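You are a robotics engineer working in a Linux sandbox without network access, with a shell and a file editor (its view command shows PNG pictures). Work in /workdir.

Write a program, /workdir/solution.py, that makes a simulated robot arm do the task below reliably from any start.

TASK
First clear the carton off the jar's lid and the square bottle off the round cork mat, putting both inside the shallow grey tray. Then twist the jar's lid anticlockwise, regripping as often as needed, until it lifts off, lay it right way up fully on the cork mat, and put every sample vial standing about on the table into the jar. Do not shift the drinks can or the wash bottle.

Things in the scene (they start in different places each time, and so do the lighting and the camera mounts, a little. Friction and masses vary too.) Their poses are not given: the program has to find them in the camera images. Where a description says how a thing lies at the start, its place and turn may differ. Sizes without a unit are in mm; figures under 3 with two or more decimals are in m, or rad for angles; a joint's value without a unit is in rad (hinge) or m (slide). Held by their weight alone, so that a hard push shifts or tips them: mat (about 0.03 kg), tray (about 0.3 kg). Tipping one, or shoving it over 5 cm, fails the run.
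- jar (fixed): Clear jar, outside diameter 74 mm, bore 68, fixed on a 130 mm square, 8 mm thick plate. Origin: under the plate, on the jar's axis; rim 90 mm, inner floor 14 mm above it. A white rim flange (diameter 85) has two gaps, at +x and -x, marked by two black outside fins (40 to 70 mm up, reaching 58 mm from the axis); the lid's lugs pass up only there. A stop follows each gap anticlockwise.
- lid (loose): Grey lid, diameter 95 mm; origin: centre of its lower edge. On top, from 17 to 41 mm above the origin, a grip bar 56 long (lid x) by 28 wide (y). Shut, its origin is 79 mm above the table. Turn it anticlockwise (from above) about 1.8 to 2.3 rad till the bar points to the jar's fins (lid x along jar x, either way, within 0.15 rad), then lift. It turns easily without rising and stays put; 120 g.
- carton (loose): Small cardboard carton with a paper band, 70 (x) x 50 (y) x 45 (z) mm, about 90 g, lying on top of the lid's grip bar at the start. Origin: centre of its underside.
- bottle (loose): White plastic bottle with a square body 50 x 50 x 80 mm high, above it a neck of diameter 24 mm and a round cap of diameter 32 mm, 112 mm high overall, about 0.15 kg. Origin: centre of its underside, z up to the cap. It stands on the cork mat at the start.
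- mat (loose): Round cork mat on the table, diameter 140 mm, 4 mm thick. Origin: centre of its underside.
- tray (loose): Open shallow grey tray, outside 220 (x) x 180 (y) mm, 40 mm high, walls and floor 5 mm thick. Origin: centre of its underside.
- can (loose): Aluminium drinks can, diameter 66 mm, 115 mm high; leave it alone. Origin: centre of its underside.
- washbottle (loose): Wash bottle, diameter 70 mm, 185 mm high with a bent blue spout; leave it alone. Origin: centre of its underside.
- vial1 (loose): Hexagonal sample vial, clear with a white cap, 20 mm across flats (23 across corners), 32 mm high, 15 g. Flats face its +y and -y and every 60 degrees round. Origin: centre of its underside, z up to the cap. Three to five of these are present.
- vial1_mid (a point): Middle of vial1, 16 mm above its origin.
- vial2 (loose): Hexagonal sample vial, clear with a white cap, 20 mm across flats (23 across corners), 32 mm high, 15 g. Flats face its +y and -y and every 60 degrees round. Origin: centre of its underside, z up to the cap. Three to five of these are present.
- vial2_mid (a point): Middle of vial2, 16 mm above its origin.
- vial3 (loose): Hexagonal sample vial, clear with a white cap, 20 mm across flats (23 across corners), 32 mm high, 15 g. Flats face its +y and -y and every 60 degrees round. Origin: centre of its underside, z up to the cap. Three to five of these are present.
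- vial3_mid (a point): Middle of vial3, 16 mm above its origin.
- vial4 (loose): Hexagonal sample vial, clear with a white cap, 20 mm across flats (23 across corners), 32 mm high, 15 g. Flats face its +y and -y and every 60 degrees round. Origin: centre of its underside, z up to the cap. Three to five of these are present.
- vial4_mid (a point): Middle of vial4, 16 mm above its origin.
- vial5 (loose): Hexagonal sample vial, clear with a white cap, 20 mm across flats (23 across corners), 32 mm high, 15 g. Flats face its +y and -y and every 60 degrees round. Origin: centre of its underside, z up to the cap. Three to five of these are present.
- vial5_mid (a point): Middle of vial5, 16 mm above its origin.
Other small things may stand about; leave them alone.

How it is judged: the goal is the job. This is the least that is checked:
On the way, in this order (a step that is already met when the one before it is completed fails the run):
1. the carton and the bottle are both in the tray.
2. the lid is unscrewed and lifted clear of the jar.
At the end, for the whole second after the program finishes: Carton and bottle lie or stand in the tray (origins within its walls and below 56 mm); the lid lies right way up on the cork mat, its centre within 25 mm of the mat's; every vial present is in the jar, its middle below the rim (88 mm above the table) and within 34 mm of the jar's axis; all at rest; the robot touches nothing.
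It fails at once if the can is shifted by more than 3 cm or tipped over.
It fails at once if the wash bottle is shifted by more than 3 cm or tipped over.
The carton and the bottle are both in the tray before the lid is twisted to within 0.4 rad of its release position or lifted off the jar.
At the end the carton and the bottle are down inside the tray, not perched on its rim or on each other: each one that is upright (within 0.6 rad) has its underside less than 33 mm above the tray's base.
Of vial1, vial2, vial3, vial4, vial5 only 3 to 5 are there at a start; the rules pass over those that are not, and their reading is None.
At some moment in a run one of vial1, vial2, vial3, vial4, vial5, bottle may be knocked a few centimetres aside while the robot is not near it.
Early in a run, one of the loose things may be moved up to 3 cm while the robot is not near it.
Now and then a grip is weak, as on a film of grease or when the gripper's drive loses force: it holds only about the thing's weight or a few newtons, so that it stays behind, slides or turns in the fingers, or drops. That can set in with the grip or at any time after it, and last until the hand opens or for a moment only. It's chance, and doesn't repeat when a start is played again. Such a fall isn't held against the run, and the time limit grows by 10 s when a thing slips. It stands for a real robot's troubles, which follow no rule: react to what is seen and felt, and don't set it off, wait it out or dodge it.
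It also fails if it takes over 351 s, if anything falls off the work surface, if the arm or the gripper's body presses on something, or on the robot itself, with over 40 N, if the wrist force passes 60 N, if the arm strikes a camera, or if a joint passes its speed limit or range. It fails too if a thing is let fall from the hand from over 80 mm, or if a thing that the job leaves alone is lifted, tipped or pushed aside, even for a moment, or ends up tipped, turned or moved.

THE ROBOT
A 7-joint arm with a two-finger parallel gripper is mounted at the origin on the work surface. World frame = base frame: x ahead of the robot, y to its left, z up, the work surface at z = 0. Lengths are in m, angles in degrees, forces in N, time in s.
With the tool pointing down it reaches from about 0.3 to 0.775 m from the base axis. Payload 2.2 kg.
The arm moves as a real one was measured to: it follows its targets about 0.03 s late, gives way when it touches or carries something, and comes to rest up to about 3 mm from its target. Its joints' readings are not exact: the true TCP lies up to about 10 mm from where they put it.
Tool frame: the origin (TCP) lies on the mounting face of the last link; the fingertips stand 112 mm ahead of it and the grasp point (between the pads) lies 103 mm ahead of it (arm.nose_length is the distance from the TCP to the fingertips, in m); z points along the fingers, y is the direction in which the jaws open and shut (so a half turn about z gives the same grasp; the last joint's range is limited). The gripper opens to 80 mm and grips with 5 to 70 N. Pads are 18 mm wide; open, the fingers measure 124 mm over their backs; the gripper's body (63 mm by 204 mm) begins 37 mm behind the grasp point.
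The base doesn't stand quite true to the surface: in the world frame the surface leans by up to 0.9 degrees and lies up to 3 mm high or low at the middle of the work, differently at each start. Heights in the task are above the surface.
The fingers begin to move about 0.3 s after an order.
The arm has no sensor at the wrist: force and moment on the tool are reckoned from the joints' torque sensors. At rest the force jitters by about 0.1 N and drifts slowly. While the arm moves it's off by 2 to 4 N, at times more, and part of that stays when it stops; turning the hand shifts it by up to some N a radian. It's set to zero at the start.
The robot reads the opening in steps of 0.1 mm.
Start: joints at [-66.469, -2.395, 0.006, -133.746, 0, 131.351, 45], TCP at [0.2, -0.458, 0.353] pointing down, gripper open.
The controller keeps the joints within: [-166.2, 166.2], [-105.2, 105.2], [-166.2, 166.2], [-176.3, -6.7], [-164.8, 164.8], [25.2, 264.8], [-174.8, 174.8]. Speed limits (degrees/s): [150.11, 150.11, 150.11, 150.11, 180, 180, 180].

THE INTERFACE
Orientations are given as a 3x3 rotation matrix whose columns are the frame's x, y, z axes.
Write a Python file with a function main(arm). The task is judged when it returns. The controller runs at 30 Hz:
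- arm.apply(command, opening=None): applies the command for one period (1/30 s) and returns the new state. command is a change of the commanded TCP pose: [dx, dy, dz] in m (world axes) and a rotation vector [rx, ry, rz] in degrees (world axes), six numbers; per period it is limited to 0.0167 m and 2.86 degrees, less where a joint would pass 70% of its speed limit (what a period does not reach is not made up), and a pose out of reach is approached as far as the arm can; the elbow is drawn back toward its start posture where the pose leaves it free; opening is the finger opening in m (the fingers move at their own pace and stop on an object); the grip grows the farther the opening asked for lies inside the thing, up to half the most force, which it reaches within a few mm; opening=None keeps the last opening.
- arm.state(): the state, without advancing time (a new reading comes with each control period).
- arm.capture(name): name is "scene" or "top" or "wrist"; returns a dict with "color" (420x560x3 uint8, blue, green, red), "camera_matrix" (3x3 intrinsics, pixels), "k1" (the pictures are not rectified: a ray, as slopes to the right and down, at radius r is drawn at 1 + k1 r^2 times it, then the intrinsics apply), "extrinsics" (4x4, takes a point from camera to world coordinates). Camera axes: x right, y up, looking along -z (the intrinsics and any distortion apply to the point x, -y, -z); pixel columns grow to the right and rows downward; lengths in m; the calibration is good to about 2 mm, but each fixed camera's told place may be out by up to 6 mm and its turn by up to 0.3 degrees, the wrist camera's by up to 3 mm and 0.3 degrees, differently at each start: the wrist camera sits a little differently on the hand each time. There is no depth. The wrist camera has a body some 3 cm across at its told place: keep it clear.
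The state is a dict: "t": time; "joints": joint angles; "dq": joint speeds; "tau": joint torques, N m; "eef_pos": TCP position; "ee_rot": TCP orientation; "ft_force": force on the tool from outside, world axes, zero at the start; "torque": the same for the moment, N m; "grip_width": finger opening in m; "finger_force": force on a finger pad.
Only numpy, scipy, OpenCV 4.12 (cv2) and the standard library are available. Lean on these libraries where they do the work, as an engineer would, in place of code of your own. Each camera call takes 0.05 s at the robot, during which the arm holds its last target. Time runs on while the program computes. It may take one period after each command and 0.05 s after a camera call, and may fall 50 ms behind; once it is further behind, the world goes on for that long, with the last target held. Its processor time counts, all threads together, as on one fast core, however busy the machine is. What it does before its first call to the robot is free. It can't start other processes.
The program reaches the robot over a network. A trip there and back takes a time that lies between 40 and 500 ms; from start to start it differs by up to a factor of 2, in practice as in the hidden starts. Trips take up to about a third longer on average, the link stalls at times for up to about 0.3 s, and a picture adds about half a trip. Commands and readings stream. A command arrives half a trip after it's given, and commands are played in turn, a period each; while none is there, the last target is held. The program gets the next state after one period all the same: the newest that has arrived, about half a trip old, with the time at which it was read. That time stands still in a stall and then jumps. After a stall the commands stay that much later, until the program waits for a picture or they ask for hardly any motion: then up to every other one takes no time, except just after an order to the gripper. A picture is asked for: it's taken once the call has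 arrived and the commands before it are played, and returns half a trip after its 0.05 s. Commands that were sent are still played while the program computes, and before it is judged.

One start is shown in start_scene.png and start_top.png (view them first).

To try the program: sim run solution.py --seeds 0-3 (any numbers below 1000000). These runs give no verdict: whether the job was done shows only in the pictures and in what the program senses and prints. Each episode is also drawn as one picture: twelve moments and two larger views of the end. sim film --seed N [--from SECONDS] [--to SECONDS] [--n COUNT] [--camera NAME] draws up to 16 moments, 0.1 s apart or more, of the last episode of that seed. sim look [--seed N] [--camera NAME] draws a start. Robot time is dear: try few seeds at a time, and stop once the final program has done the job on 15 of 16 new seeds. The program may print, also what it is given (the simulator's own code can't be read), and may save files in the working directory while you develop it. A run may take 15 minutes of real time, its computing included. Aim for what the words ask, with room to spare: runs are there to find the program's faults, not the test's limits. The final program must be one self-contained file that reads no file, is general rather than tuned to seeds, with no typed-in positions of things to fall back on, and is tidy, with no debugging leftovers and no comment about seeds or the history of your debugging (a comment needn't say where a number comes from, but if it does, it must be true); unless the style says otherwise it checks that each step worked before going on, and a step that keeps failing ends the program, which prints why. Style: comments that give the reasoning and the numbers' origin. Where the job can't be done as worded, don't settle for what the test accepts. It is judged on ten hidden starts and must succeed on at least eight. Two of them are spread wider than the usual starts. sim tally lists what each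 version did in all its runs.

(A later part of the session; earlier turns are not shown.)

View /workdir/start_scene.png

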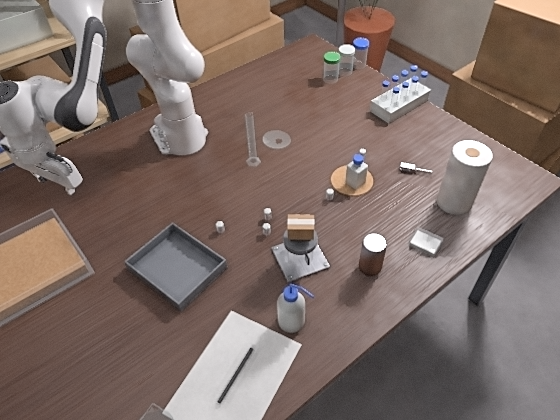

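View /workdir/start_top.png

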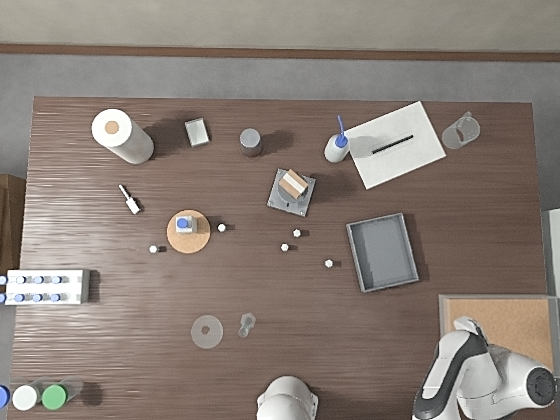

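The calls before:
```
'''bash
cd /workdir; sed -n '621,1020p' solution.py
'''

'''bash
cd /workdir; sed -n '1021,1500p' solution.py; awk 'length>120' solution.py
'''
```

```text
    """Least gap to each block. Blocks have no overhangs, so a clear pose is clear all the way up."""
    return np.maximum(*gaps(points, blocks)).min(0)


# ---------------------------------------------------------------------------- the job

@dataclass
class Grip:
    """One way to hold a thing."""
    point: np.ndarray       # grasp point
    across: float           # heading along which the fingers close
    width: float
    cost: float = 0.0
    slack: float = 0.004    # how far short of the point the fingertips may touch down
    twist: float = 0.0      # how far the lid is to be turned in this grip


# The top pictures are searched over the table in front of the robot, out to a little beyond its reach.
AREA_MIDDLE, AREA_HALF = np.array([0.56, 0, 0]), np.array([0.36, 0.58])
RIM, SEATED, BAR_TOP = 0.090, 0.079, 0.120      # heights on the jar
BACK_OFF = 0.002        # how far the fingertips rise again after touching down
ATTEMPTS = 5


def carton_grips(pose):
    top = pose(CARTON.parts[0])[:, 2].max()
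    point = at_height(pose.p, max(pose.p[2], top - 0.023))      # the gripper's body stays 14 mm above it
    # The 70 mm way leaves each finger only 5 mm, so it is the last resort.
    return [Grip(point, heading(axis), size, 6.0 * (size > 0.06) + 20 * axis[2] ** 2, 0.010)
            for axis, size in zip(pose.R.T, CARTON_SIZE) if abs(axis[2]) < 0.6]


def bottle_grips(pose):
    if pose.R[2, 2] > 0.7:
        # The gripper's body would meet the cap before the pads were well down on the square part.
        return [Grip(pose([0, 0, 0.103]), angle, 0.032) for angle in np.arange(12) * np.pi / 12]
    return [Grip(pose([0, 0, z]) + 0.002 * UP, heading(pose.R[:, 2]) + np.pi / 2, 0.050, cost, 0.010)
            for z, cost in ((0.044, 0), (0.030, 1), (0.058, 1))]


def lid_grips(pose):
    # The fingertips are sent 6 mm past the lid's top, so that they stop on it with the pads wholly on the bar.
    point = pose([0, 0, 0.017 + TIP - 0.006])
    return [Grip(point, pose.yaw + np.pi / 2, 0.028, 0, 0.014), Grip(point, pose.yaw, 0.056, 1.5, 0.014)]


def is_standing(pose):
    return abs(pose.R[2, 2]) > 0.7


def vial_grips(pose):
    if is_standing(pose):
        # By its top 12 mm, so that it hangs well down into the jar. Pads that meet the flats a
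        # little askew turn the vial into line.
        return [Grip(pose.p + 0.013 * UP, pose.yaw + np.pi / 2 + k * np.pi / 3 + skew, 0.021, 4 * abs(skew))
                for k in range(3) for skew in (0, -0.17, 0.17, -0.35, 0.35)]
    # A lying vial is only 20 mm high, so the fingertips feel their way down to the table.
    # End to end it is too wide for the jar and has to be set down again, so that is the last resort.
    point, axis = pose.p - 0.003 * UP, heading(pose.R[:, 2])
    return [Grip(point, axis + np.pi / 2, 0.022, 0, 0.011), Grip(point, axis, 0.032, 5, 0.011)]


class Job:
    def __init__(self, arm):
        self.arm = arm
        self.hand = Hand(arm)
        self.parked = self.hand.stance          # at the start the arm hides nothing from the cameras
        self.camera_shift = np.zeros(3)
        self.height_error = None                # of the wrist camera, once it has been felt
        self.top_offset = np.zeros(3)           # from the top camera's frame to the arm's
        self.levels = []                        # points of the table, as the wrist camera found them
        self.blocks = {}
        self.load = np.zeros((0, 3))            # points of the thing in hand, in the hand's frame
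        self.vials = []                         # rough places of the vials still on the table
        self.expected = 0                       # vials seen standing about
        self.count = 0                          # vials put into the jar
        self.strays = None                      # whatever else is not bare wood
        self.first = self.jar = self.tray = self.mat = self.wash = None

    def say(self, message):
        print(f"{self.hand.state['t']:5.1f} s  {message}")

    # ------------------------------------------------------------------------ knowing the scene

    def ground(self, point):
        """The table under a point; it leans, so the nearest measurements count most."""
        if not self.levels:
            return at_height(point, 0.0)
        weights = [1 / (apart(point, level) + 0.03) ** 2 for level in self.levels]
        return at_height(point, np.average([level[2] for level in self.levels], weights=weights))

    def fixed_view(self, name="top"):
        view = View(self.arm.capture(name))
        if name == "top":
            view.eye += self.top_offset
        return view

    def fixed_views(self):
        return {name: self.fixed_view(name) for name in ("top", "scene")}

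    def look(self):
        self.hand.settle()
        view = View(self.arm.capture("wrist"), self.camera_shift)
        view.eye += (self.height_error or 0.0) * UP
        return view

    def must_find(self, name, least, *search_arguments):
        score, pose = find(*search_arguments)
        if score < least:
            raise Failure(f"cannot see the {name}")
        return pose

    def note_tray(self, pose):
        self.tray = pose
        top = pose.p[2] + 0.040
        self.blocks["tray"] = (
            [block(pose([x, 0, 0]), top, 0, (.005, .180), pose.yaw) for x in (-.1075, .1075)]
            + [block(pose([0, y, 0]), top, 0, (.220, .005), pose.yaw) for y in (-.0875, .0875)])

    def note_jar(self):
        z = self.jar.p[2]
        self.blocks["jar"] = [block(self.jar.p, z + RIM, 0.0425)]
        # Both axes of the plate are given fins until the lid's bar has told which one has them.
        self.blocks["fins"] = [block(self.jar.p, z + 0.070, 0, (.116, .008), self.jar.yaw + k * np.pi / 2)
                               for k in range(2)]
        self.blocks["lid"] = [block(self.jar.p, z + BAR_TOP, 0.0475)]

    def in_tray(self, points, margin=0.0):
        return (np.abs(self.tray.local(points)[..., :2]) < np.array([.105, .085]) + margin).all(-1)

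    def survey(self, top):
        """Bring the loose furniture up to date from a top picture; gives the place of the bottle's cap, if seen."""
        if self.tray is None:
            places, reach = (AREA_MIDDLE, AREA_MIDDLE), AREA_HALF
        else:
            places, reach = (self.tray.p, self.mat.p), 0.06
        self.note_tray(self.must_find("tray", 0.3, top, TRAY, TRAY_RESTS, self.ground(places[0]), reach, 0.003))
        self.mat = self.must_find("mat", 0.2, top, MAT, ROUND, self.ground(places[1]), reach, 0.002)

        # The wash bottle's cap, which stands about 145 mm up, is the largest blue thing off the mat.
        blobs = blue_blobs(top, self.ground(AREA_MIDDLE) + 0.145 * UP, AREA_HALF + [0.1, 0])
        if self.wash is None:
            choice = [blob for blob in blobs if apart(blob[0], self.mat.p) > 0.08]
        else:
            choice = [blob for blob in blobs if apart(blob[0], self.wash) < 0.05]
        if not choice:
            raise Failure("cannot see the wash bottle")
        self.wash, patch = max(choice, key=lambda blob: len(blob[1]))
        z = self.ground(self.wash)[2]
        tip = top.cast(patch[apart(patch.T, self.wash).argmax()], z + 0.175)
        spout = heading(tip - self.wash)
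        self.blocks["wash bottle"] = [block(self.wash, z + 0.160, 0.035),
                                      block(self.wash + 0.035 * along(spout), z + 0.187, 0.008, (.070, 0), spout)]

        def free(points):
            return np.all([apart(points.T, p).T > 0.07 for p in (self.jar.p, self.mat.p, self.wash)]
                          + [~self.in_tray(points)], axis=0)

        can = self.must_find("can", 0.35, top, CAN, ROUND, self.ground(AREA_MIDDLE), AREA_HALF, 0.002, free)
        self.blocks["can"] = [block(can.p, self.ground(can.p)[2] + 0.115, 0.035)]
        self.note_vials(self.spot_vials(top))
        caps = [blob for blob in blobs if apart(blob[0], self.wash) > 0.03 and np.hypot(*blob[0][:2]) < 0.85]
        # 70 mm is about midway between the heights of a standing and a lying bottle's cap.
        return self.ground(top.cast(max(caps, key=lambda blob: len(blob[1]))[0], z + 0.07)) if caps else None

    def spot_vials(self, view, earlier=None):
        """Places where a fixed camera sees a vial, or something new since an `earlier` picture."""
        changed = change(view, earlier) if earlier else lambda points: [0]
        others = [b for name, blocks in self.blocks.items() if name not in ("tray", "vials", "fins") for b in blocks]
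        places = []
        for contrast, length, point in bright_spots(view, self.ground(AREA_MIDDLE) + 0.022 * UP, AREA_HALF):
            # In the start pictures standing vials have a contrast of 35 and more, and the clear
            # glassware under 30. The length rules out white things that are bigger than a vial.
            plain = contrast > 30 and length < 0.036
            if not (plain or changed(point[None])[0] > 14) or not 0.28 < np.hypot(*point[:2]) < 0.8:
                continue
            sight_line = np.array([view.cast(point, z) for z in np.arange(0.02, 0.19, 0.01)])
            if clearances(sight_line, others).min() > 0.001:
                places.append(self.ground(point))
        return places

    def note_vials(self, places):
        self.vials = places
        self.blocks["vials"] = [block(p, p[2] + 0.032, 0.013) for p in places]

    def note_strays(self, top):
        """Other things stand about. Their heights are unknown, so the hand merely prefers bare wood."""
        lab, points = top.plan(self.ground(AREA_MIDDLE) + 0.05 * UP, AREA_HALF + [0.05, 0.1], 0.006)
        points = points[grey(cv2.GaussianBlur(lab, (0, 0), 0.7)) > 0.8]
        known = (gaps(points, self.obstacles())[0].min(1) < 0.04) | self.in_tray(points)
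        # The base stands in for the case that nothing else is there.
        self.strays = KDTree(np.vstack([points[~known & (apart(points.T, self.jar.p) > 0.11), :2], [0, 0]]))

    def park(self):
        self.travel(self.parked)
        self.hand.settle()

    def get_bearings(self):
        """Find everything, and calibrate the cameras on the jar's plate. Gives the bottle's place."""
        self.first = self.fixed_views()
        top = self.first["top"]
        rough = self.jar = self.must_find("jar", 0.35, top, PLATE, PLATE_RESTS, AREA_MIDDLE, AREA_HALF, 0.003)
        rough = refine([top], PLATE, rough)[1]
        rough = top.cast(rough.p, 0.0)
        self.note_jar()
        self.blocks["carton"] = [block(rough, BAR_TOP + 0.045, 0.055)]
        self.survey(top)
        self.blocks["bottle"] = [block(self.mat.p, 0.120, 0.07)]        # somewhere on the mat

        # Seen from three sides by turning only the last joint, the plate seems to move in a circle
        # whose radius is the error in the camera's place.
        views = []
        for yaw in heading(rough) + np.radians([0, 85, 170]):
            self.travel(Stance(at_height(rough, 0.24), yaw))
            views.append(self.look())
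        plate = self.must_find("jar", 0.2, views[0], PLATE, PLATE_RESTS, rough, 0.03, 0.0015)

        def behind_jar(view, points):
            return np.any([apart(view.cast(points, z).T, plate.p) < 0.055 for z in (.08, .12, .165)], axis=0)

        quality, self.jar, self.camera_shift = refine(views, PLATE, plate, hidden=behind_jar, calibrate=True)
        if quality < 0.5:
            raise Failure("cannot fit the jar's plate in the wrist pictures")
        self.levels.append(self.jar.p)
        self.top_offset = self.jar.p - rough
        top.eye += self.top_offset
        self.note_jar()
        self.say(f"jar at {self.jar.p.round(3)}; wrist camera off by {(1000 * self.camera_shift).round(1)} mm, "
                 f"top camera by {(1000 * self.top_offset).round(1)} mm")
        cap = self.survey(top)
        self.note_strays(top)
        self.expected = len(self.vials)
        return self.mat.p if cap is None else cap

    # ------------------------------------------------------------------------ moving among things

    def obstacles(self, *but):
        return [b for name, blocks in self.blocks.items() if name not in but for b in blocks]

    def hand_points(self, opening):
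        return np.vstack([self.hand.body, finger_points(opening), self.load])

    def crowding(self, stance, points, blocks):
        """Cost of a stance: 0 with 20 mm to spare all round, 1 for each block at 10 mm, infinite if too tight."""
        if not stance.possible:
            return np.inf
        clear = clearances(stance.pose(points), blocks)
        if clear.min() < 0.001:
            return np.inf
        stray = self.strays.query(stance.pose(self.hand.body[::2])[:, :2], distance_upper_bound=0.04)[0].min()
        return (np.maximum(2 - clear / 0.010, 0) ** 2).sum() + max(1 - stray / 0.04, 0)

    def safe_height(self, stances):
        """Lowest height of the grasp point at which hand and load pass 18 mm clear of everything."""
        points = self.hand_points(max(self.hand.opening, self.hand.state["grip_width"]))
        height = 0.0
        for stance in stances:
            moved = stance.at(0).pose(points)
            beside, above = gaps(moved, self.obstacles())
            anywhere = self.ground(stance.p)[2] + 0.032 - moved[:, 2].min()     # a vial may have been knocked here
            height = max(height, anywhere, np.max(-above[beside < 0.018], initial=0))
        return height + 0.018

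    def travel(self, goal):
        """Up, across and down to `goal`, or to as low above it as is safe.

        A load may slip at any time, so it goes round a tall thing rather than over it if it can.
        """
        start = self.hand.stance
        routes = []
        for bow in (0, 0.06, 0.12, 0.18, 0.24) if len(self.load) else (0,):
            path = [start.toward(goal, share, bow) for share in np.linspace(0, 1, 40)]
            # Nearer than 0.4 the wrist would hang over table that the survey does not cover.
            if bow == 0 or min(np.hypot(*stance.p[:2]) for stance in path) > 0.4:
                routes.append((self.safe_height(path), bow))
        height, bow = min(routes, key=lambda route: route[0] + 0.15 * route[1])
        end = max(goal.p[2], self.safe_height([goal]))
        self.hand.move(start.at(max(start.p[2], height)))
        self.hand.move(goal.at(max(end, height)), bow)
        self.hand.move(goal.at(end))

    @staticmethod
    def yaws(angle, period):
        """The yaws equal to `angle` but for whole periods, over all that the last joint may allow."""
        return np.arange(-np.pi + (angle + np.pi) % period, 1.6 * np.pi, period)

    def roomiest(self, point, lean, blocks):
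        """The stance at `point` with most room for hand and load, for a load whose turn does not matter."""
        points = self.hand_points(self.hand.state["grip_width"] + 0.016)
        stances = [Stance(point, yaw, lean) for yaw in self.yaws(self.hand.stance.yaw, np.pi / 12)]
        costs = [self.crowding(s, points, blocks) + 0.2 * abs(s.yaw - self.hand.stance.yaw) for s in stances]
        if min(costs) == np.inf:
            raise Failure(f"there is no room for the hand at {point.round(3)}")
        return stances[np.argmin(costs)]

    def sight(self, place, height):
        """A wrist picture from well above a thing of this height, with room for it to have moved."""
        bearing, yaw = heading(place), self.hand.stance.yaw
        if 0.035 < apart(place, self.jar.p) < 0.1:      # from the outside, or the jar would hide it
            yaw = bearing + 0.8 + wrap(heading(place - self.jar.p) - bearing - 0.8, 2 * np.pi)
        yaw = bearing + np.clip(yaw - bearing, -1.6, 3.2)
        point = place - 0.03 * along(yaw)               # the camera sees little beyond itself
        point = np.clip(np.hypot(*point[:2]), 0.33, 0.74) * along(heading(point))
        self.travel(Stance(at_height(point, place[2] + height + 0.11), yaw))
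        return self.look()

    def plan_grip(self, name, grips):
        """The grip, stance and opening with most room round them; upright and unturned if all else is equal."""
        blocks = self.obstacles(name)
        least, best = np.inf, None
        for lean, grip, room in product((0, .26, -.26, .52, -.52, .78, -.78), grips, (0.024, 0.012)):
            opening = min(grip.width + room, WIDEST)
            for yaw in self.yaws(grip.across + np.pi / 2, np.pi):
                stance = Stance(grip.point, yaw, lean)
                cost = grip.cost + 6 * abs(lean) + 1.2 * (room < 0.02) + 0.2 * abs(yaw - self.hand.stance.yaw)
                if cost < least and stance.pose(self.hand.body)[:, 2].min() > self.ground(grip.point)[2] + 0.010:
                    cost += self.crowding(stance, self.hand_points(opening), blocks)
                    if cost < least:
                        least, best = cost, (grip, stance, opening)
        if best is None:
            raise Setback("there is no room for the hand")
        return best

    def take(self, name, shape, pose, view, plan):
        """Look again from right above a thing found in `view`, then grip it: (its pose, the grip).

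        `plan` maps the thing's pose to a grip, a stance and an opening.
        """
        def top():
            return pose(np.vstack(shape.parts))[:, 2].max()

        _, stance, self.hand.opening = plan(pose)
        self.travel(stance.at(top() + 0.055))
        views = [view, self.look()]
        # One picture leaves the height a little open, so the fit is begun at three points on its ray.
        quality, pose, _ = max((refine(views, shape, Pose(view.cast(pose.p, pose.p[2] + dz), pose.R))
                                for dz in (0, -0.008, 0.008)), key=lambda fit: fit[0])
        if quality < 0.3:
            raise Setback("the two wrist pictures do not agree")
        grip, stance, opening = plan(pose)
        self.hand.opening = opening
        self.travel(stance.at(self.hand.stance.p[2]))
        self.hand.open(opening)
        self.hand.move(stance.at(top() + TIP + 0.010))
        self.hand.settle(0.0012)
        short = self.hand.feel(stance.p[2])
        if short is not None:
            if short > grip.slack:
                raise Setback(f"the fingers touched {1000 * short:.0f} mm too early")
            self.hand.move(self.hand.stance.at(self.hand.stance.p[2] + BACK_OFF))
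        self.hand.close(grip.width)
        return pose, grip

    def carry(self, name, points):
        """From now on the thing moves with the hand and is no obstacle."""
        self.load = self.hand.stance.pose.local(points)
        self.blocks.pop(name, None)

    def hang(self):
        """How far the load reaches below the grasp point."""
        return -self.hand.stance.at(0).pose(self.load)[:, 2].min()

    def set_down(self, stance):
        """Lower the load by feel to a stance at which it should just rest; False if it lands on something."""
        self.travel(stance.at(stance.p[2] + 0.045))
        self.hand.move(stance.at(stance.p[2] + 0.045))
        self.hand.settle()
        short = self.hand.feel(stance.p[2] - 0.015)
        # A load that has slid in the fingers lands up to 20 mm early; on the tray's rim it is 35.
        return short is None or short < 0.015 + 0.024

    def let_go(self, room=0.016):
        """Open a little, so as not to brush anything, and draw the fingers up clear."""
        self.load = np.zeros((0, 3))
        if not self.hand.open(self.hand.state["grip_width"] + room):
            # They have met something, such as the jar's wall, and would wedge if they kept pressing.
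            self.hand.opening = self.hand.state["grip_width"] - 0.0005
            self.hand.wait(lambda: False, 0.8)
        self.hand.move(self.hand.stance.at(self.hand.stance.p[2] + 0.045))

    def back_off(self, name, setback):
        """After a setback: let go, rise over whatever may have fallen, and clear the cameras' view."""
        self.say(f"{name}: {setback}")
        if self.hand.opening == 0:
            self.let_go(0.012)
        self.hand.move(self.hand.stance.at(max(self.hand.stance.p[2], self.parked.p[2])))
        self.park()

    # ------------------------------------------------------------------------ carton and bottle

    def spot(self, top, shape, rests, height):
        """Where the top camera sees a thing that is either `height` up on the jar or has fallen."""
        changed = change(top, self.first["top"])
        on_jar = find(top, shape, rests, self.jar.p + height * UP, 0.05, 0.002)
        fallen = find(top, shape, rests, self.ground(AREA_MIDDLE), AREA_HALF, 0.002,
                      lambda points: changed(points + 0.02 * UP) > 8)
        return self.ground(max(on_jar, fallen, key=lambda match: match[0])[1].p)

    def best_fit(self, view, options, reach, cell, allowed=None):
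        """The best of several (shape, rests, base) in a wrist picture: (score, shape, pose)."""
```

```text
        fits = []
        for shape, rests, base in options:
            score, pose = find(view, shape, rests, base, reach, cell, allowed)
            quality, pose, _ = refine([view], shape, pose)
            fits.append((np.sqrt(max(score, 0) * quality), shape, pose))
        return max(fits, key=lambda fit: fit[0])

    def recognise(self, view, *searches):
        """Work through (options, reach), likeliest first, until one fits well: (shape, pose).

        Right fits were seen to score 0.6 to 0.85 and wrong ones up to 0.5.
        """
        fits = []
        for options, reach in searches:
            fits.append(self.best_fit(view, options, reach, 0.001, self.off_wash))
            if fits[-1][0] > 0.6:
                break
        score, shape, pose = max(fits, key=lambda fit: fit[0])
        if score < 0.4:
            raise Setback("the wrist camera does not see it")
        return shape, pose

    def see_carton(self, place):
        heights = [BAR_TOP, BAR_TOP - 0.024] if apart(place, self.jar.p) < 0.06 else [0.003]
        self.blocks["carton"] = [block(place, place[2] + heights[0] + 0.070, 0.06)]
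        view = self.sight(place, heights[0] + 0.040)
        shape, pose = self.recognise(
            view, ([(CARTON, rests, place + h * UP) for rests in CARTON_FACES for h in heights], 0.05),
            ([(CARTON, perched(CARTON_RESTS), place + heights[-1] * UP)], 0.04))
        self.blocks["carton"] = [block_round(self.bulk(shape, pose))]
        return shape, pose, view

    def see_bottle(self, place):
        self.blocks["bottle"] = [block(place, place[2] + 0.120, 0.06)]
        view = self.sight(place, 0.100)
        low, high = place + 0.003 * UP, place + 0.045 * UP      # it may have fallen onto the carton
        # `place` is the cap's, and a lying bottle's origin is 0.1 from that.
        shape, pose = self.recognise(view, ([(CAP, ROUND, low)], 0.07), ([(BOTTLE, BOTTLE_LYING, low)], 0.14),
                                     ([(CAP, ROUND, high)], 0.05), ([(BOTTLE, BOTTLE_LYING, high)], 0.13),
                                     ([(BOTTLE, perched(BOTTLE_LYING), low)], 0.13))
        self.blocks["bottle"] = [block_round(self.bulk(shape, pose))]
        return shape, pose, view

    def off_wash(self, points):
        return apart(points.T, self.wash).T > 0.055

    @staticmethod
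    def bulk(shape, pose):
        """Points all over a carton or bottle. An upright bottle's turn is not known: it counts as round."""
        if shape is CAP:
            return np.vstack([pose(prism(.071, 0, .080, 16)), pose(CAP.parts[0][::6])])
        corners = shape.parts[0]
        grid = block_of(*np.linspace(corners.min(0), corners.max(0), 4).T)
        return pose(np.vstack([grid, *(part[::3] for part in shape.parts[1:])]))

    def plan_tray(self, name):
        """The stance for setting the load down in the tray.

        The carton goes to one end, to leave room for the bottle. The bottle is tall enough to be in
        the hand's way later, so it goes as far from the vials as it can, and the carton nearest them.
        """
        points = self.hand_points(self.hand.state["grip_width"] + 0.016)
        z = self.tray.p[2] + 0.005 + self.hang()
        first = name == "carton"
        xs = (-.052, -.044, .044, .052) if first else np.linspace(-.060, .060, 11)
        blocks = self.obstacles()
        least, best = np.inf, None
        for x, y in product(xs, np.linspace(-.040, .040, 7)):
            point = at_height(self.tray([x, y, 0]), z)
            distance = min([apart(point, vial) for vial in self.vials] + [0.3])
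            for yaw in self.yaws(self.tray.yaw, np.pi / 6):
                stance = Stance(point, yaw, self.hand.stance.lean)
                cost = ((3 if first else -3) * distance + 0.1 * abs(yaw - self.hand.stance.yaw)
                        + 30 * max(np.hypot(*point[:2]) - 0.73, 0))     # keeps off the end of the reach
                if cost < least:
                    cost += self.crowding(stance, points, blocks)
                    if cost < least:
                        least, best = cost, stance
        if best is None:
            raise Failure(f"there is no room for the {name} in the tray")
        return best

    def lies_in_tray(self, shape, pose):
        points = self.bulk(shape, pose)
        level = np.abs(pose.R[2]).max() > np.cos(0.2)
        return level and self.in_tray(points.mean(0), -0.015) and points[:, 2].min() < self.tray.p[2] + 0.020

    def put_in_tray(self, name, shape, pose):
        self.carry(name, self.bulk(shape, pose))
        self.hand.move(self.hand.stance.at(self.hand.stance.p[2] + 0.03))
        lookout = self.hand.stance
        for _ in range(3):
            # The tray may have been moved since the survey; from here the arm hides little of it.
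            score, tray = find(self.fixed_view(), TRAY, TRAY_RESTS, self.ground(self.tray.p), 0.045, 0.003)
            if score > 0.4:
                self.note_tray(tray)
            stance = self.plan_tray(name)
            if self.set_down(stance):
                self.blocks[name] = [block_round(self.hand.stance.pose(self.load))]
                self.let_go()
                return self.ground(stance.p)
            self.say(f"{name}: something is in the way in the tray")
            self.travel(lookout)
        raise Failure(f"the {name} will not go down into the tray")

    def stow(self, name, place, see, grips, spot):
        """Get a thing from `place` into the tray and give its new place; `spot` finds it in a top picture."""
        for _ in range(ATTEMPTS + 1):
            try:
                if place is None:
                    raise Setback("the top camera does not see it")
                shape, pose, view = see(place)
                if self.lies_in_tray(shape, pose):
                    self.say(f"{name} is in the tray")
                    return place
                pose, _ = self.take(name, shape, pose, view, lambda pose: self.plan_grip(name, grips(pose)))
                place = self.put_in_tray(name, shape, pose)
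            except Setback as setback:
                self.back_off(name, setback)
                place = spot(self.fixed_view())
        raise Failure(f"could not get the {name} into the tray")

    def spot_carton(self, top):
        self.survey(top)
        return self.spot(top, CARTON, CARTON_RESTS, BAR_TOP)

    # ------------------------------------------------------------------------ the lid

    def see_lid(self, place):
        # On the jar it is either seated or, if it has fallen back, resting on the flange.
        heights = [SEATED, RIM] if apart(place, self.jar.p) < 0.06 else [0.003]
        self.blocks["lid"] = [block(place, place[2] + heights[-1] + 0.041, 0.06)]
        view = self.sight(place, heights[-1] + 0.020)
        _, pose = self.recognise(view, ([(LID, LID_RESTS, place + h * UP) for h in heights], 0.04),
                                 ([(LID, perched(LID_RESTS), place + heights[0] * UP)], 0.04))
        self.note_lid(pose)
        return pose, view

    def note_lid(self, pose):
        self.blocks["lid"] = [block(pose.p, pose(LID.parts[0])[:, 2].max(), 0.0475), block_round(pose(LID.parts[1]))]

    def find_fins(self, lid):
        """The fins lie along one axis of the square plate: the one 1.8 to 2.3 rad on from the shut bar."""
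        yaw = lid.yaw + 2.05 + wrap(self.jar.yaw - lid.yaw - 2.05, np.pi / 2)
        self.jar = Pose(self.jar.p, turn("z", yaw))
        self.blocks["fins"] = [block(self.jar.p, self.jar.p[2] + 0.070, 0, (.116, .008), yaw)]

    def turn_left(self, lid):
        """How far the lid has yet to turn; slightly negative when it is past the gaps, against the stops."""
        return (self.jar.yaw - lid.yaw + 0.5) % np.pi - 0.5

    def free_turn(self, stance, opening, angle, margin):
        """How much of a turn the hand can make before the last joint's limit or an obstacle."""
        blocks, points = self.obstacles("lid", "jar", "fins"), self.hand_points(opening)
        reached = None
        for part in np.linspace(0, angle, 40):
            turned = Stance(stance.p, stance.yaw + part)
            if not turned.possible or clearances(turned.pose(points), blocks).min() < margin:
                break
            reached = part
        return reached

    def plan_twist(self, lid):
        """The grip that allows most of the turn that is left: (grip, stance, opening).

        The bar can be held across or lengthwise, so a tall neighbour can be passed by regripping.
        """
        angle = self.turn_left(lid)
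        for margin in (0.015, 0.008, 0.003):
            plans = []
            for grip in lid_grips(lid):
                opening = min(grip.width + 0.024, WIDEST)
                for yaw in self.yaws(grip.across + np.pi / 2, np.pi):
                    stance = Stance(grip.point, yaw)
                    part = self.free_turn(stance, opening, angle, margin)
                    if part is not None and (part == angle or part > 0.15):
                        cost = (10 * (part != angle) - abs(part) + 0.1 * grip.cost
                                + 0.02 * abs(yaw - self.hand.stance.yaw))
                        plans.append((cost, replace(grip, twist=part), stance, opening))
            if plans:
                return min(plans, key=lambda plan: plan[0])[1:]
        raise Setback("there is no room to turn it")

    def learn_heights(self, lid):
        """Correct all heights by where the fingertips have just met the shut lid's top.

        No picture can show the camera's error along the fingers, and the vials need it within a few mm.
        """
        felt = self.hand.stance.p[2] - BACK_OFF - TIP - 0.017
        self.height_error = felt - lid.p[2]
        self.levels = [level + self.height_error * UP for level in self.levels]
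        self.top_offset = self.top_offset + self.height_error * UP
        self.mat = Pose(self.mat.p + self.height_error * UP, self.mat.R)
        self.jar = Pose(at_height(self.jar.p, felt - SEATED), self.jar.R)
        self.blocks["jar"] = [block(self.jar.p, self.jar.p[2] + RIM, 0.0425)]
        return Pose(at_height(lid.p, felt), lid.R)

    def unscrew(self, lid, view):
        """Grip the lid on the jar and turn it as far as one grip allows. Gives its new pose."""
        lid, grip = self.take("lid", LID, lid, view, self.plan_twist)
        if self.height_error is None:
            lid = self.learn_heights(lid)
        self.hand.twist(grip.twist)
        self.say(f"lid turned by {grip.twist:.2f} rad")
        return Pose(lid.p, turn("z", grip.twist) @ lid.R)

    def lift_lid(self, lid):
        self.carry("lid", lid(prism(.095, 0, .017, 20)))
        low = self.hand.stance.p[2]
        # 30 mm takes its lower edge well over the rim. It weighs 1.2 N; far more means the lugs have caught.
        if self.hand.feel(low + 0.030, 14) is not None:
            raise Setback("it does not come free")
        if not self.hand.firm:
            # Were it to fall while half over the rim, it could land upside down.
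            self.hand.feel(low)
            raise Setback("the grip is weak")
        self.say("lid is lifted")

    def lay_on_mat(self):
        point = self.mat.p + (0.004 + self.hang()) * UP
        if not self.set_down(self.roomiest(point, self.hand.stance.lean, self.obstacles())):
            raise Failure("something lies on the mat")
        self.blocks["lid"] = [block_round(self.hand.stance.pose(self.load))]
        self.let_go()

    def lies_on_mat(self, lid, view):
        if apart(lid.p, self.mat.p) > 0.06:
            return False
        score, _, mat = self.best_fit(view, [(MAT, ROUND, self.ground(self.mat.p))], 0.03, 0.0015)
        if score > 0.4:
            self.mat = mat
            self.levels.append(mat.p)
        # It is fully on the mat up to 22.5 mm off the middle. Upside down it would seem 24 mm higher.
        return apart(lid.p, self.mat.p) < 0.015 and lid.p[2] < self.mat.p[2] + 0.016 and lid.R[2, 2] > np.cos(0.15)

    def open_jar(self):
        place, shut = self.jar.p, True
        for _ in range(ATTEMPTS + 3):
            try:
                lid, view = self.see_lid(place)
                if shut:
                    self.find_fins(lid)
                    shut = False
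                if self.lies_on_mat(lid, view):
                    self.say(f"lid is on the mat, {1000 * apart(lid.p, self.mat.p):.0f} mm off its middle")
                    return
                if apart(lid.p, self.jar.p) < 0.010:
                    lid = self.unscrew(lid, view)
                    if abs(self.turn_left(lid)) > 0.02:
                        self.let_go()
                        continue
                else:
                    lid, _ = self.take("lid", LID, lid, view, lambda pose: self.plan_grip("lid", lid_grips(pose)))
                self.lift_lid(lid)
                self.lay_on_mat()
                place = self.ground(self.mat.p)
            except Setback as setback:
                self.back_off("lid", setback)
                top = self.fixed_view()
                self.survey(top)
                place = self.spot(top, LID, LID_RESTS[::3], SEATED)
        raise Failure("could not get the lid off the jar and onto the mat")

    # ------------------------------------------------------------------------ the vials

    def see_vial(self, place):
        """The vial at or near `place`: (shape, pose, picture), or None if there is none."""
        def in_the_open(points):
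            flat = points.reshape(-1, 3)
            beside, _ = gaps(flat, self.obstacles("vials", "tray"))
            return (beside.min(1) > 0.002).reshape(points.shape[:-1])

        view = self.sight(place, 0.020)
        for reach in (0.020, 0.075):        # the second in case it has been knocked aside
            score, shape, pose = self.best_fit(view, [(*way, place) for way in VIAL_WAYS], reach, 0.0007, in_the_open)
            if score > 0.48:        # vials were seen to score 0.49 to 0.9, other things up to 0.46
                return shape, pose, view
        return None

    def lay_aside(self):
        """Set the vial in hand down where there is most room to grip it anew."""
        places = np.array([self.ground(radius * along(bearing))
                           for radius in (0.45, 0.50, 0.55) for bearing in np.linspace(-0.7, 0.7, 15)])
        place = places[gaps(places, self.obstacles())[0].min(1).argmax()]
        stance = self.roomiest(place + self.hang() * UP, self.hand.stance.lean, self.obstacles())
        if not self.set_down(stance):
            raise Failure("found no free place to regrip a vial")
        self.let_go()
        self.note_vials(self.vials + [place])

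    def put_in_jar(self, standing):
        """Lower the vial in hand as far as the jar allows, and let it go.

        An upright vial hangs 20 mm below the fingertips. With those just above the rim it can go
        anywhere in the bore, so each gets its own place on a ring and they do not stack up; it then
        falls under 60 mm. Any other vial has to go in the middle, with the fingers in the bore.
        """
        spots = [(0.017, RIM + TIP + 0.002)] * (5 if standing else 0) + [(0.0, RIM + TIP - 0.017)]
        for number, (radius, height) in enumerate(spots, self.count):
            # Steps of two fifths of a turn keep each vial far from the one before it.
            point = self.jar.p + radius * along(number * 0.8 * np.pi) + height * UP
            stance = self.roomiest(point, 0.0, self.obstacles("jar", "fins"))
            self.travel(stance)
            self.hand.settle(0.0012)
            short = self.hand.feel(stance.p[2], 6)
            if short is None or short < 0.006:
                self.let_go(0.005)
                return
            self.say(f"vial: touched {1000 * short:.0f} mm too early in the jar")
        raise Failure("the vial will not go down into the jar")

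    def fetch_vial(self, place):
        """Put the vial at about `place` into the jar; False if there is none."""
        seen = self.see_vial(place)
        if seen is None:
            self.note_vials([p for p in self.vials if p is not place])
            return False
        shape, pose, view = seen
        # It may not be the one looked for, but a neighbour; either way it is the nearest on the list.
        self.note_vials(sorted(self.vials, key=lambda p: apart(p, pose.p))[1:])
        pose, _ = self.take("vial", shape, pose, view, lambda pose: self.plan_grip("vial", vial_grips(pose)))
        self.carry("vial", pose(VIAL_BODY))
        if self.hand.held_width > 0.027:
            self.lay_aside()
        else:
            self.put_in_jar(is_standing(pose) and self.hand.stance.lean == 0)
            self.count += 1
            self.say(f"vial {self.count} is in the jar")
        return True

    def suspects(self, now, before, known):
        """Places where either fixed camera may be seeing a vial, but for those `known` already.

        The scene camera sees the strip behind the jar that is hidden from the top one.
        """
        places = []
        for name in now:
            for place in self.spot_vials(now[name], before[name]):
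                if all(apart(place, other) > 0.025 for other in places + known):
                    places.append(place)
        return places

    def fill_jar(self):
        self.park()
        before = self.fixed_views()
        self.survey(before["top"])
        self.expected = max(self.expected, len(self.vials))
        self.say(f"{self.expected} vials to fetch")
        empty, hideouts = [], []
        for _ in range(2 * ATTEMPTS):
            try:
                while self.vials or (hideouts and self.count < self.expected):
                    # Those far from the jar go first: a hard one nearby then has fewer neighbours.
                    place = max(self.vials or hideouts, key=lambda p: apart(p, self.jar.p))
                    if not self.fetch_vial(place):
                        empty.append(place)
                        hideouts = [p for p in hideouts if p is not place]
                self.park()
            except Setback as setback:
                self.back_off("vial", setback)
                empty = []
            now = self.fixed_views()
            self.note_vials(self.suspects(now, before, empty))
            hideouts = []
            if self.count + len(self.vials) < self.expected:
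                # One is missing. It may have been knocked aside earlier on, or lie against the jar
                # where the fixed cameras cannot make it out, or have slipped into the jar.
                corners = [self.ground(self.jar.p + 0.06 * along(self.jar.yaw + k * np.pi / 4)) for k in (1, 3, 5, 7)]
                hideouts = (self.suspects(now, self.first, empty + self.vials)
                            + [p for p in corners if all(apart(p, other) > 0.01 for other in empty)])
            if not self.vials and not hideouts:
                if self.count < self.expected:
                    self.say(f"{self.expected - self.count} vial(s) not found outside the jar, so taken to be in it")
                return
        raise Failure("could not get every vial into the jar")

    def run(self):
        bottle = self.get_bearings()
        carton = self.stow("carton", self.jar.p, self.see_carton, carton_grips, self.spot_carton)
        self.stow("bottle", bottle, self.see_bottle, bottle_grips, self.survey)
        # Once more, as the bottle may have disturbed it and the lid must not be turned before both are in.
        self.stow("carton", carton, self.see_carton, carton_grips, self.spot_carton)
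        self.park()
        self.survey(self.fixed_view())
        self.open_jar()
        self.fill_jar()


def main(arm):
    cv2.setNumThreads(1)        # processor time is charged for all threads together
    job = Job(arm)
    try:
        job.run()
        job.say("done")
    except Failure as failure:
        job.say(f"giving up: {failure}")
```

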